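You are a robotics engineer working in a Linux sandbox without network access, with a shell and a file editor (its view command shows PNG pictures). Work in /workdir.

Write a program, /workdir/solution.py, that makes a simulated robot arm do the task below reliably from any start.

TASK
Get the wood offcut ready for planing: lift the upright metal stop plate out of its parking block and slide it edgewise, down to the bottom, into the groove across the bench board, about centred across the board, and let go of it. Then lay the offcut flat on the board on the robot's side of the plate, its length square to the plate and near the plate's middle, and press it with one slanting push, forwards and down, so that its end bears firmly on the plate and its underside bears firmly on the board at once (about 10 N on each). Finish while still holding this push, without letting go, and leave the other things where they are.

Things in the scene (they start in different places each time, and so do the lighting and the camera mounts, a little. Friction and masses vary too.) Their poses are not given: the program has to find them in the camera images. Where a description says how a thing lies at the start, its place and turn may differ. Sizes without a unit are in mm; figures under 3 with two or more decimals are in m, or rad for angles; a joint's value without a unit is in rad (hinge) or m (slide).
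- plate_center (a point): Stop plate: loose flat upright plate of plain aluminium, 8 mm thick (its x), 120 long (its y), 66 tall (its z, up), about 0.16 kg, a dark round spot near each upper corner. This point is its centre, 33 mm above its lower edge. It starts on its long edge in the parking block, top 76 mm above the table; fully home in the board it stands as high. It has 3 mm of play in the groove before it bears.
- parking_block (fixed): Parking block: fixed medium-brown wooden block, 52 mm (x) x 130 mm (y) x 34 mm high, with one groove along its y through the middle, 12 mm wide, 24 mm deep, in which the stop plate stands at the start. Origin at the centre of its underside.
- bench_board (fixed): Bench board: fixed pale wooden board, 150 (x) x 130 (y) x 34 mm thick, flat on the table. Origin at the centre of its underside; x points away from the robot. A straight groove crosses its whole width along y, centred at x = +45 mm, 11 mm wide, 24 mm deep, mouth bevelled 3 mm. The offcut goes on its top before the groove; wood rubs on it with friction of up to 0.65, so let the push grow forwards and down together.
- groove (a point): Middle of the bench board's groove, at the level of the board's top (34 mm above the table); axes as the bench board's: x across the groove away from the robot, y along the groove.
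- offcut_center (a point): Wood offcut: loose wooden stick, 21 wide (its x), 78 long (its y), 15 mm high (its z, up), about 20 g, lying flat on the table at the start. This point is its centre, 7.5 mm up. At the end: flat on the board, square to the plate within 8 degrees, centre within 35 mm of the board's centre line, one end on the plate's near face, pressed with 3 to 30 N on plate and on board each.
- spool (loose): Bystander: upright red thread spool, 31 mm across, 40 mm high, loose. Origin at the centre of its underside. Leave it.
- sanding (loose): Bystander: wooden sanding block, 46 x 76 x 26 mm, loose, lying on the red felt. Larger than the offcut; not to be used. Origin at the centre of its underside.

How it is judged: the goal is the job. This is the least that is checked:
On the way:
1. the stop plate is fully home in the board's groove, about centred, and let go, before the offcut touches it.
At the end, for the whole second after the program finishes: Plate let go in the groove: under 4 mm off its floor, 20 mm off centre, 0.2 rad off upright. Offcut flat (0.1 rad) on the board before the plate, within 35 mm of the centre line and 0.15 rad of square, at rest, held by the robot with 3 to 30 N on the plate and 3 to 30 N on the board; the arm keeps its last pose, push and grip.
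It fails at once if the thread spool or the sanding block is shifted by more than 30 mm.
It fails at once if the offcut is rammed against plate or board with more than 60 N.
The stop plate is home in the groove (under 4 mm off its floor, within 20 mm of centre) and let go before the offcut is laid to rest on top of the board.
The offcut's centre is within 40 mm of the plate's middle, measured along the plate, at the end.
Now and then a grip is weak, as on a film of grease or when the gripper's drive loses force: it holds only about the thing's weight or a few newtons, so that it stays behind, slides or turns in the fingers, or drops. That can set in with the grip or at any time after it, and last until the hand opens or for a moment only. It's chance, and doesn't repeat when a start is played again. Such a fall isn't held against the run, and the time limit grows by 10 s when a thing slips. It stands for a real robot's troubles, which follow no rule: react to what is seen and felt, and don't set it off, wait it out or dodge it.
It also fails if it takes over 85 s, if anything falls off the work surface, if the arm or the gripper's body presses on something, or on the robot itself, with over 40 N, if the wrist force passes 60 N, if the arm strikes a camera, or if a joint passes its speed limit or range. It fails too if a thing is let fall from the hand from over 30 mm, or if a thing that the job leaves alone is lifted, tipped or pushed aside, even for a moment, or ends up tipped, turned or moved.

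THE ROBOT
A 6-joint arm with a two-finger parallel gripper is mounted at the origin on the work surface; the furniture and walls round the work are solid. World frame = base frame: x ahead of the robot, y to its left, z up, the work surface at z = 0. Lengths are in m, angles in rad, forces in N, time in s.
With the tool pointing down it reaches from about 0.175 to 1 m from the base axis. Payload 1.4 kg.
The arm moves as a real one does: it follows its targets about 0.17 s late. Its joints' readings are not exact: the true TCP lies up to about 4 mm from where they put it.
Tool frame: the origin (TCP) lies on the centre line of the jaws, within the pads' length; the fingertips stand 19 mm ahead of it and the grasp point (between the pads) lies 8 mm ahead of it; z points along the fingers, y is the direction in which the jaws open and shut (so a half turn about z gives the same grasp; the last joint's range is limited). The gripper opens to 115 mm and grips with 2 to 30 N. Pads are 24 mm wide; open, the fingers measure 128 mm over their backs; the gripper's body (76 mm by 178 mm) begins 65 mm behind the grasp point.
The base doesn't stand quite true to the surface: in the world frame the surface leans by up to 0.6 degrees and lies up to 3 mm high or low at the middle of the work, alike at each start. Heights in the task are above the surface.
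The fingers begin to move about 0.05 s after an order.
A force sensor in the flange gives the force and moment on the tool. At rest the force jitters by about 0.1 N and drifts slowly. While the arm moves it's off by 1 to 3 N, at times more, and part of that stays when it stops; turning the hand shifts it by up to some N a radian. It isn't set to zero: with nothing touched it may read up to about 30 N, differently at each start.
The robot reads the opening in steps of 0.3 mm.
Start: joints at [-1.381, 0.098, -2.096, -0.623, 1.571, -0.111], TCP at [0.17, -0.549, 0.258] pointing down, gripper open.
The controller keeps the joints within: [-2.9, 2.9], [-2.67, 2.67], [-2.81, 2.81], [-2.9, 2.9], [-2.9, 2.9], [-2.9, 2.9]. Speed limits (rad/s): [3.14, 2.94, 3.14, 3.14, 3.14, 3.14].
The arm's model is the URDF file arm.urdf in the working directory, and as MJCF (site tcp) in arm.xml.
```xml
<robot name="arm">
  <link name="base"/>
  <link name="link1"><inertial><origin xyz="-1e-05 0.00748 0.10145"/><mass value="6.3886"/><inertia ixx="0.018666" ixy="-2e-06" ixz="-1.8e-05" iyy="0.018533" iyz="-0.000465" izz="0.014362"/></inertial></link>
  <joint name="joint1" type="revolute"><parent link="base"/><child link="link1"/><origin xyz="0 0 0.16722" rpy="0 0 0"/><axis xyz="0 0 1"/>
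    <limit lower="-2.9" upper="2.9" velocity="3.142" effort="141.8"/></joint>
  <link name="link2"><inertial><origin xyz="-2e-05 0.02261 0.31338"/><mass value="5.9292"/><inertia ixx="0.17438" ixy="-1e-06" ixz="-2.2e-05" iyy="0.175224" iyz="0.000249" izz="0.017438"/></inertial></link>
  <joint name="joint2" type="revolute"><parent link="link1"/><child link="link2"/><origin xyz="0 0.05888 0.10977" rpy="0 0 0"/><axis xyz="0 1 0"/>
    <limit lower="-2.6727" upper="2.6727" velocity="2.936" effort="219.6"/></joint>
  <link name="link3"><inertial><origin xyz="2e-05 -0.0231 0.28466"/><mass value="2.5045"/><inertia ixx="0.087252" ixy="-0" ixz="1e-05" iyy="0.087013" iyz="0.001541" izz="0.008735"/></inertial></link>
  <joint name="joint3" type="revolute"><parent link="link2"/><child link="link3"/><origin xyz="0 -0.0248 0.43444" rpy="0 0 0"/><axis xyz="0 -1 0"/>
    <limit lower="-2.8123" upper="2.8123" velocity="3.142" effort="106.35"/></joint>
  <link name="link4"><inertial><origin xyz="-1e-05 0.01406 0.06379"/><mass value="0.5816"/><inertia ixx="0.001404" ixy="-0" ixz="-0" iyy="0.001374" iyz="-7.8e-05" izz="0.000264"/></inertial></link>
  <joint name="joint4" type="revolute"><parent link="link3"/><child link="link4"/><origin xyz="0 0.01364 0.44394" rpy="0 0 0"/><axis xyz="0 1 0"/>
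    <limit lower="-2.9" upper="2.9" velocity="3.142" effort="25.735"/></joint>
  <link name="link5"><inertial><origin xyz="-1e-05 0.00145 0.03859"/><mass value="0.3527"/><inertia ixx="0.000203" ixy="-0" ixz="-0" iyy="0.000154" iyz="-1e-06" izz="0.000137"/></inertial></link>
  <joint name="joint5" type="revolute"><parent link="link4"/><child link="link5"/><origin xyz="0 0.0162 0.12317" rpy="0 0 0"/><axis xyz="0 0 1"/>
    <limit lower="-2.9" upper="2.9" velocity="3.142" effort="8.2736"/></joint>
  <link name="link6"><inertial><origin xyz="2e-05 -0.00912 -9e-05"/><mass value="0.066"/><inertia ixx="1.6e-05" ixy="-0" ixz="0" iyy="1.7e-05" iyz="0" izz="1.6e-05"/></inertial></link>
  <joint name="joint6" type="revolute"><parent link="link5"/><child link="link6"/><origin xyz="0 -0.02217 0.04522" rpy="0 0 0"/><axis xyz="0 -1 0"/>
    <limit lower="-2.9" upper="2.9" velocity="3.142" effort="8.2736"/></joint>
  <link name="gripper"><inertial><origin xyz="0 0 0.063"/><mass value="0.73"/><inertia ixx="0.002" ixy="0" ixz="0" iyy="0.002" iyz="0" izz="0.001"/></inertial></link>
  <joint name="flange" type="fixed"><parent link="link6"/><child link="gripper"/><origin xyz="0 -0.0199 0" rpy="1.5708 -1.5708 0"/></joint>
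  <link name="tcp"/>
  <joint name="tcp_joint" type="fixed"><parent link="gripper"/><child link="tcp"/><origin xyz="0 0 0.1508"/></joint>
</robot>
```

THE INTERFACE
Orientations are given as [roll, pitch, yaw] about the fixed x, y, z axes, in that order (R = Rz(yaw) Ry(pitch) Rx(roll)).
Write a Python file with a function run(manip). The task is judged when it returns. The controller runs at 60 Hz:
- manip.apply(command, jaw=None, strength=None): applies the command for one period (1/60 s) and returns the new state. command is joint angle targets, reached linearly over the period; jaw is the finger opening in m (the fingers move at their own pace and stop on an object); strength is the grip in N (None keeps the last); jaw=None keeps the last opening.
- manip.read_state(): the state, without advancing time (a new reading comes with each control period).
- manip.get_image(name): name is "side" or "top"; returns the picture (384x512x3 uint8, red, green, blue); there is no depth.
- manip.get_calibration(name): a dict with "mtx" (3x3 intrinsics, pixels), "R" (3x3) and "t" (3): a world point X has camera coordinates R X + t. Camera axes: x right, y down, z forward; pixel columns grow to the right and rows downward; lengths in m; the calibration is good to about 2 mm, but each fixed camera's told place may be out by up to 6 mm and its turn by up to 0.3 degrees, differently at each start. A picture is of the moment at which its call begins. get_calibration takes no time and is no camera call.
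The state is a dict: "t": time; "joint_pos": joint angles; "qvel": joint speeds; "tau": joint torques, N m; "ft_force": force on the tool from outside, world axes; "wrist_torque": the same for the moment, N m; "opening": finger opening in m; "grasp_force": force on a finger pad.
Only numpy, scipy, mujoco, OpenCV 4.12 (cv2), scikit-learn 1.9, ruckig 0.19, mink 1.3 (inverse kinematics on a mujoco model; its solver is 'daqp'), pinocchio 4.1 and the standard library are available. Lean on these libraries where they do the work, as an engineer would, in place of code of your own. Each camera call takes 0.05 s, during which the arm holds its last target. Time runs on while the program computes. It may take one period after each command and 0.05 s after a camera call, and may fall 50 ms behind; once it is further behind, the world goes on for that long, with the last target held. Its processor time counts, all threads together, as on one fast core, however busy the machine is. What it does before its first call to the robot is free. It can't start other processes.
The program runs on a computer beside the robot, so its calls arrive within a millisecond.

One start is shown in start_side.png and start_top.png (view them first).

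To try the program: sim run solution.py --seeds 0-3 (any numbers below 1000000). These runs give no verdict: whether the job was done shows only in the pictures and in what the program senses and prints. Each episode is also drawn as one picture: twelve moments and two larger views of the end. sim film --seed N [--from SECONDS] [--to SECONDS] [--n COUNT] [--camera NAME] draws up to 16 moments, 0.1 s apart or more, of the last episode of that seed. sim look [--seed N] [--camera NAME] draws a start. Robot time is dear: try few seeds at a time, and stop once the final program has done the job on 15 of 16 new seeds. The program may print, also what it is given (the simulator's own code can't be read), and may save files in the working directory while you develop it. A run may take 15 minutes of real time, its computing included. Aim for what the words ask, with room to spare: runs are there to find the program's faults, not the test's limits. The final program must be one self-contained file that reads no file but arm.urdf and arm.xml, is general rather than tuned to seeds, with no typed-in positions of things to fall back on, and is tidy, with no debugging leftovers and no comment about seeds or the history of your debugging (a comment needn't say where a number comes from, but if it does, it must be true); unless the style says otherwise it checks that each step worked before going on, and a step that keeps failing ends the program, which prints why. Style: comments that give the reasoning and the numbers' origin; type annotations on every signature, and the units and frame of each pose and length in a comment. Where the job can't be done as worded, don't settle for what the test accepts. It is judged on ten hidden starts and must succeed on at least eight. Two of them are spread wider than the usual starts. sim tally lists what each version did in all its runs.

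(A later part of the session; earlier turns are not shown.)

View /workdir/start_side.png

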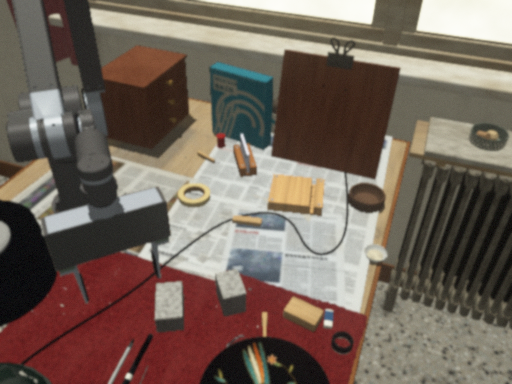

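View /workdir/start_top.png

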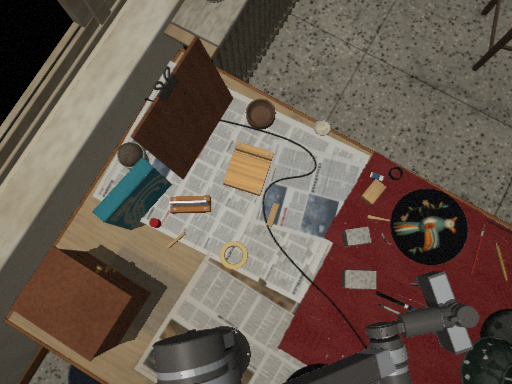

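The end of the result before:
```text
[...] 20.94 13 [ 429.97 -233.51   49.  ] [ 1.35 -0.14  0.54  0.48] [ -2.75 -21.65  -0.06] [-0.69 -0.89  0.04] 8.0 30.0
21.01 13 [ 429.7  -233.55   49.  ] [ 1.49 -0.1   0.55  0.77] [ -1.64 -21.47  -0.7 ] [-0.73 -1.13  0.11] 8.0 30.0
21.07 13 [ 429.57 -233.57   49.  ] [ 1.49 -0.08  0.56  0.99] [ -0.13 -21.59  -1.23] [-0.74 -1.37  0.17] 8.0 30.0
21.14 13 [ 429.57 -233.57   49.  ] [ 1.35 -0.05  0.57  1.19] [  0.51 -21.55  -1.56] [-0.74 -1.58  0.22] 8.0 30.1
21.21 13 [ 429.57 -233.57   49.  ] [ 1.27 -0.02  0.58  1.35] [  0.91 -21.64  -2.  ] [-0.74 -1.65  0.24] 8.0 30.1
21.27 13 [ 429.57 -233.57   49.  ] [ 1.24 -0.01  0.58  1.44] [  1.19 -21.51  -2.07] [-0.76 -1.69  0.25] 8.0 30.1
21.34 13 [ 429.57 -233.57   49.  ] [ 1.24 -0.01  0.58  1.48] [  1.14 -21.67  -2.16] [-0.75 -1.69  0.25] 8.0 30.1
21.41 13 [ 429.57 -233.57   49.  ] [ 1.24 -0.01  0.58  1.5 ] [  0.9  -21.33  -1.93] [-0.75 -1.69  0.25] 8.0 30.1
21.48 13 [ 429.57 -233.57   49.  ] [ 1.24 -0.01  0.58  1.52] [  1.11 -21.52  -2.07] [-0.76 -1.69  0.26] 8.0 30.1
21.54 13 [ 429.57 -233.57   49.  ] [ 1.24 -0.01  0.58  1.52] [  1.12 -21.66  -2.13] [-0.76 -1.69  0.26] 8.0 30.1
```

View /workdir/pics/film_13_0.png

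```bash
cd /workdir; python - <<'E'
import pickle,numpy as np,cv2
L,ims,B,P=pickle.load(open('/workdir/data/exp1.pkl','rb'));np.set_printoptions(precision=2,suppress=True,linewidth=200)
for i,r in enumerate(L):
    if 20.3<r[0]<20.95 or 9.05<r[0]<9.32:print('%.2f %d'%(r[0],r[1]),r[2:5]*1e3,(r[6:10]-r[2:6])*1e3,r[10:13]-L[0,10:13],r[13:16]-L[0,13:16],'%.1f %.1f'%(r[16]*1e3,r[17]))
c=[cv2.resize(i[90:330,170:420],None,fx=3,fy=3,interpolation=cv2.INTER_CUBIC) for i in ims]
cv2.imwrite('/tmp/o.png',np.vstack([np.hstack(c[:2]),np.hstack(c[2:])])[...,::-1])
E
```

View /tmp/o.png

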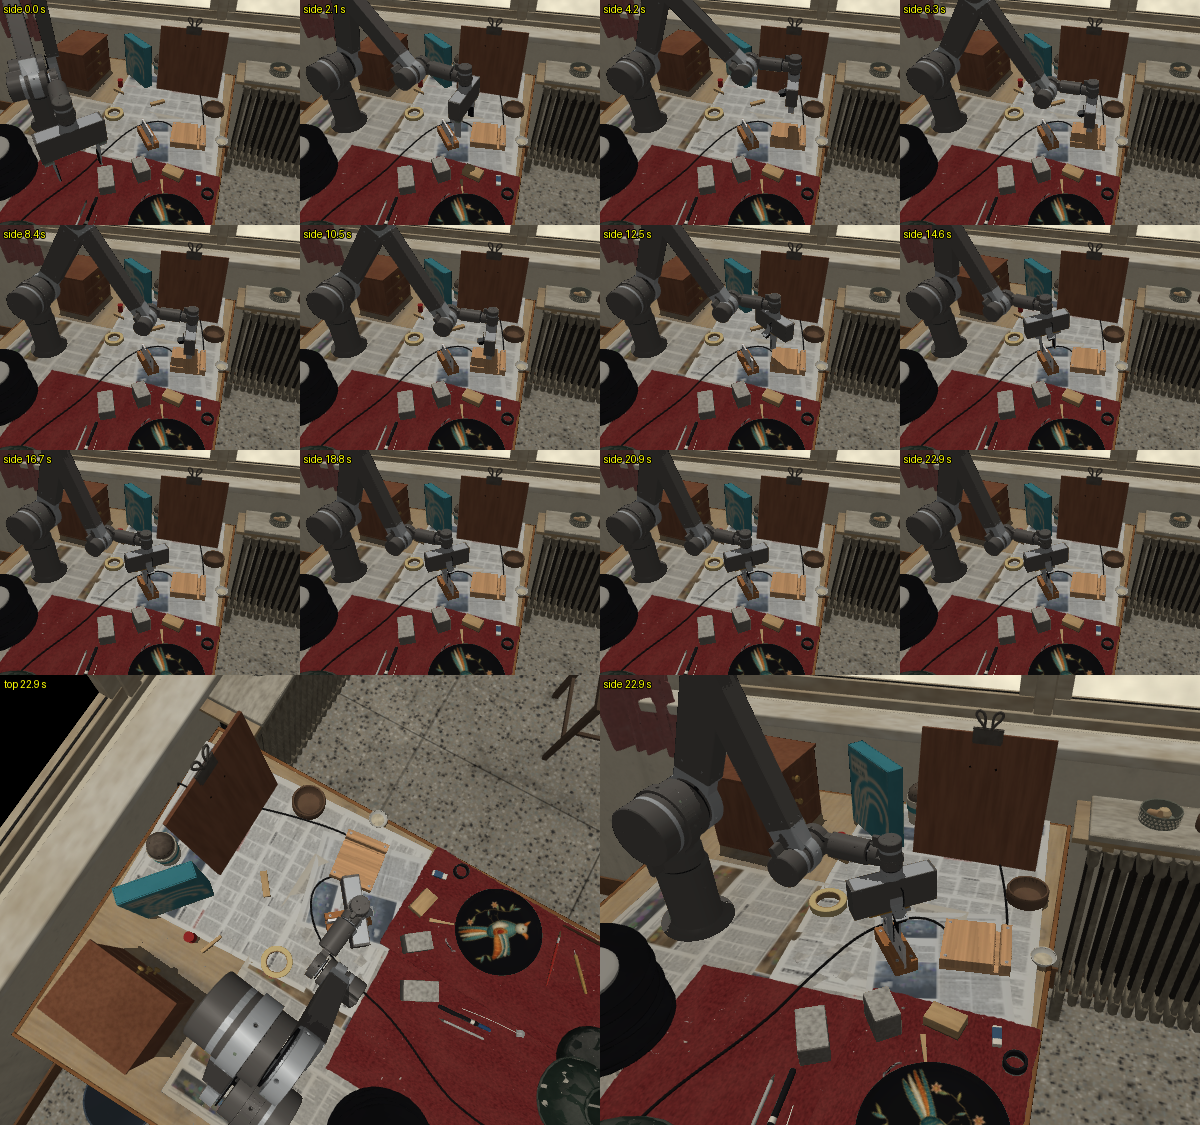

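```text
9.06 4 [ 608.04 -270.62   31.92] [ 0.01  0.01  0.79 -0.01] [-9.9  -2.46  0.11] [-0.27  0.24 -0.05] 0.3 0.0
9.07 4 [ 608.04 -270.62   31.83] [ 0.    0.    0.79 -0.01] [-9.73 -2.65  0.26] [-0.28  0.25 -0.05] 0.3 0.0
9.09 4 [ 608.04 -270.62   31.75] [ 0.    0.01  0.79 -0.  ] [-9.96 -2.5   0.29] [-0.27  0.25 -0.06] 0.3 0.0
9.11 4 [ 608.04 -270.62   31.67] [ 0.    0.01  0.79 -0.01] [-9.87 -2.64  0.09] [-0.27  0.25 -0.05] 0.3 0.0
9.12 4 [ 608.04 -270.62   31.58] [ 0.    0.    0.79 -0.01] [-9.66 -2.38  0.4 ] [-0.27  0.25 -0.06] 0.3 0.0
9.14 4 [ 608.04 -270.62   31.5 ] [ 0.    0.01  0.79 -0.01] [-9.6  -2.28  0.33] [-0.27  0.24 -0.06] 0.3 0.0
9.16 4 [ 608.04 -270.62   31.42] [ 0.    0.01  0.79 -0.01] [-9.45 -2.3   0.17] [-0.27  0.25 -0.06] 0.3 0.0
9.18 4 [ 608.04 -270.62   31.33] [ 0.01 -0.    0.8  -0.01] [-10.06  -2.16   1.69] [-0.21  0.33 -0.06] 0.3 0.8
9.19 4 [ 608.04 -270.62   31.25] [ 0.04 -0.01  0.86 -0.01] [-11.88  -1.46   3.87] [-0.02  0.7  -0.06] 0.3 1.7
9.21 5 [ 608.04 -270.62   31.25] [ 0.05 -0.02  0.82 -0.  ] [-13.85  -0.48   6.49] [ 0.17  1.06 -0.05] 0.3 3.2
9.22 5 [ 608.04 -270.62   31.25] [ 0.06 -0.02  0.81 -0.  ] [-15.11   0.28   8.19] [ 0.32  1.32 -0.05] 0.3 4.0
9.24 5 [ 608.04 -270.62   31.25] [ 0.06 -0.03  0.81  0.  ] [-15.91   0.93   9.24] [ 0.4   1.48 -0.05] 0.3 4.5
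9.26 5 [ 608.04 -270.62   31.25] [ 0.06 -0.03  0.8   0.  ] [-16.3    1.07   9.61] [ 0.45  1.54 -0.05] 0.3 4.6
9.28 5 [ 608.04 -270.62   31.25] [ 0.06 -0.03  0.8   0.  ] [-16.29   1.35   9.71] [ 0.45  1.56 -0.05] 0.3 4.6
9.29 5 [ 608.04 -270.62   31.25] [ 0.07 -0.03  0.8   0.  ] [-16.15   1.18   9.37] [ 0.46  1.57 -0.06] 0.3 4.6
9.31 5 [ 608.04 -270.62   31.25] [ 0.07 -0.03  0.8   0.  ] [-16.35   1.05   9.52] [ 0.46  1.58 -0.04] 0.3 4.5
20.31 13 [ 432.47 -233.12   49.  ] [1.17 0.34 0.04 0.19] [ -6.8  -21.48  -2.58] [-0.79 -0.04 -0.02] 8.0 30.0
20.32 13 [ 432.4  -233.13   49.  ] [1.22 0.3  0.11 0.15] [ -6.36 -21.64  -2.51] [-0.77 -0.1  -0.04] 8.0 30.0
20.34 13 [ 432.34 -233.14   49.  ] [1.26 0.26 0.17 0.12] [ -6.26 -21.96  -2.38] [-0.77 -0.12 -0.06] 8.0 30.0
20.36 13 [ 432.27 -233.15   49.  ] [1.31 0.22 0.23 0.07] [ -6.28 -21.76  -2.56] [-0.77 -0.2  -0.06] 8.0 30.0
20.38 13 [ 432.21 -233.16   49.  ] [1.36 0.18 0.29 0.05] [ -5.98 -22.    -2.11] [-0.76 -0.2  -0.07] 8.0 19.0
20.39 13 [ 432.14 -233.17   49.  ] [1.41 0.13 0.35 0.04] [ -5.86 -21.89  -1.51] [-0.76 -0.22 -0.08] 8.0 15.2
20.41 13 [ 432.07 -233.18   49.  ] [1.46 0.08 0.41 0.03] [ -6.04 -21.6   -1.57] [-0.77 -0.23 -0.07] 8.0 13.7
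20.43 13 [ 432.01 -233.19   49.  ] [1.5  0.04 0.47 0.02] [ -5.56 -22.13  -1.79] [-0.79 -0.29 -0.08] 8.0 12.9
20.44 13 [ 431.94 -233.2    49.  ] [ 1.55 -0.01  0.53  0.02] [ -5.24 -21.55  -1.29] [-0.74 -0.29 -0.08] 8.0 12.6
20.46 13 [ 431.88 -233.21   49.  ] [ 1.55 -0.03  0.55  0.  ] [ -5.43 -21.85  -2.24] [-0.77 -0.29 -0.09] 8.0 30.0
20.48 13 [ 431.81 -233.22   49.  ] [ 1.53 -0.03  0.55 -0.01] [ -5.24 -21.73  -1.86] [-0.75 -0.31 -0.1 ] 8.0 30.0
20.49 13 [ 431.75 -233.23   49.  ] [ 1.52 -0.04  0.55 -0.01] [ -5.45 -21.83  -2.15] [-0.76 -0.32 -0.1 ] 8.0 30.0
20.51 13 [ 431.68 -233.24   49.  ] [ 1.5  -0.04  0.54  0.  ] [ -5.11 -21.67  -1.46] [-0.75 -0.34 -0.09] 8.0 30.0
20.52 13 [ 431.61 -233.25   49.  ] [ 1.49 -0.04  0.54 -0.  ] [ -5.   -21.92  -1.08] [-0.77 -0.34 -0.09] 8.0 30.0
20.54 13 [ 431.55 -233.26   49.  ] [ 1.47 -0.04  0.54 -0.  ] [ -5.01 -21.78  -0.91] [-0.75 -0.35 -0.09] 8.0 30.0
20.56 13 [ 431.48 -233.27   49.  ] [ 1.46 -0.05  0.54 -0.  ] [ -4.91 -21.77  -0.99] [-0.76 -0.34 -0.08] 8.0 30.0
20.57 13 [ 431.42 -233.28   49.  ] [ 1.45 -0.05  0.54 -0.  ] [ -4.88 -21.69  -0.85] [-0.74 -0.35 -0.09] 8.0 30.0
20.59 13 [ 431.35 -233.29   49.  ] [ 1.43 -0.05  0.54 -0.01] [ -4.57 -21.7   -0.68] [-0.75 -0.36 -0.09] 8.0 30.0
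20.61 13 [ 431.28 -233.3    49.  ] [ 1.42 -0.06  0.54 -0.01] [ -4.76 -21.52  -0.5 ] [-0.74 -0.37 -0.09] 8.0 30.0
20.62 13 [ 431.22 -233.31   49.  ] [ 1.4  -0.07  0.54 -0.01] [ -4.83 -21.46  -0.57] [-0.74 -0.38 -0.09] 8.0 30.0
20.64 13 [ 431.15 -233.32   49.  ] [ 1.39 -0.08  0.54 -0.01] [ -4.68 -21.88  -0.4 ] [-0.74 -0.37 -0.1 ] 8.0 30.0
20.66 13 [ 431.09 -233.33   49.  ] [ 1.38 -0.09  0.54 -0.01] [ -4.71 -21.59  -0.38] [-0.73 -0.38 -0.09] 8.0 30.0
20.68 13 [ 431.02 -233.34   49.  ] [ 1.36 -0.1   0.54 -0.01] [ -4.65 -21.56  -0.21] [-0.73 -0.39 -0.1 ] 8.0 30.0
20.69 13 [ 430.96 -233.35   49.  ] [ 1.35 -0.11  0.54 -0.01] [ -4.51 -21.56   0.22] [-0.72 -0.4  -0.1 ] 8.0 30.0
20.71 13 [ 430.89 -233.36   49.  ] [ 1.34 -0.12  0.54 -0.02] [ -4.67 -21.29  -0.05] [-0.72 -0.4  -0.1 ] 8.0 30.0
20.73 13 [ 430.82 -233.37   49.  ] [ 1.33 -0.13  0.54 -0.01] [ -4.86 -21.27   0.26] [-0.71 -0.41 -0.1 ] 8.0 30.0
20.74 13 [ 430.76 -233.38   49.  ] [ 1.31 -0.13  0.54 -0.02] [ -4.94 -21.48   0.43] [-0.72 -0.4  -0.1 ] 8.0 30.0
20.76 13 [ 430.69 -233.4    49.  ] [ 1.31 -0.14  0.54 -0.01] [ -4.63 -21.48   0.75] [-0.7  -0.42 -0.1 ] 8.0 30.0
20.77 13 [ 430.63 -233.41   49.  ] [ 1.3  -0.15  0.54 -0.02] [ -4.88 -21.46   0.94] [-0.7  -0.41 -0.1 ] 8.0 30.0
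20.79 13 [ 430.56 -233.42   49.  ] [ 1.29 -0.15  0.53 -0.02] [ -4.71 -21.55   1.07] [-0.7  -0.42 -0.09] 8.0 30.0
20.81 13 [ 430.49 -233.43   49.  ] [ 1.28 -0.16  0.53 -0.01] [ -5.07 -21.44   1.23] [-0.7  -0.41 -0.11] 8.0 30.0
20.82 13 [ 430.43 -233.44   49.  ] [ 1.27 -0.17  0.53 -0.02] [ -4.9  -21.63   1.53] [-0.71 -0.42 -0.09] 8.0 30.0
20.84 13 [ 430.36 -233.45   49.  ] [ 1.27 -0.17  0.53 -0.01] [ -4.68 -21.64   1.62] [-0.71 -0.43 -0.1 ] 8.0 30.0
20.86 13 [ 430.3  -233.46   49.  ] [ 1.27 -0.17  0.54 -0.01] [ -4.55 -21.7    1.74] [-0.71 -0.46 -0.09] 8.0 30.0
20.88 13 [ 430.23 -233.47   49.  ] [ 1.28 -0.17  0.53  0.06] [ -4.16 -21.62   1.4 ] [-0.7  -0.54 -0.07] 8.0 30.0
20.89 13 [ 430.16 -233.48   49.  ] [ 1.29 -0.17  0.54  0.17] [ -3.86 -21.67   0.96] [-0.69 -0.63 -0.04] 8.0 30.0
20.91 13 [ 430.1  -233.49   49.  ] [ 1.31 -0.16  0.54  0.29] [ -3.49 -21.39   0.46] [-0.69 -0.71 -0.01] 8.0 30.0
20.93 13 [ 430.03 -233.5    49.  ] [ 1.33 -0.15  0.54  0.38] [ -3.25 -21.38   0.04] [-0.7  -0.8   0.01] 8.0 30.0
20.94 13 [ 429.97 -233.51   49.  ] [ 1.35 -0.14  0.54  0.48] [ -2.75 -21.65  -0.06] [-0.69 -0.89  0.04] 8.0 30.0
```

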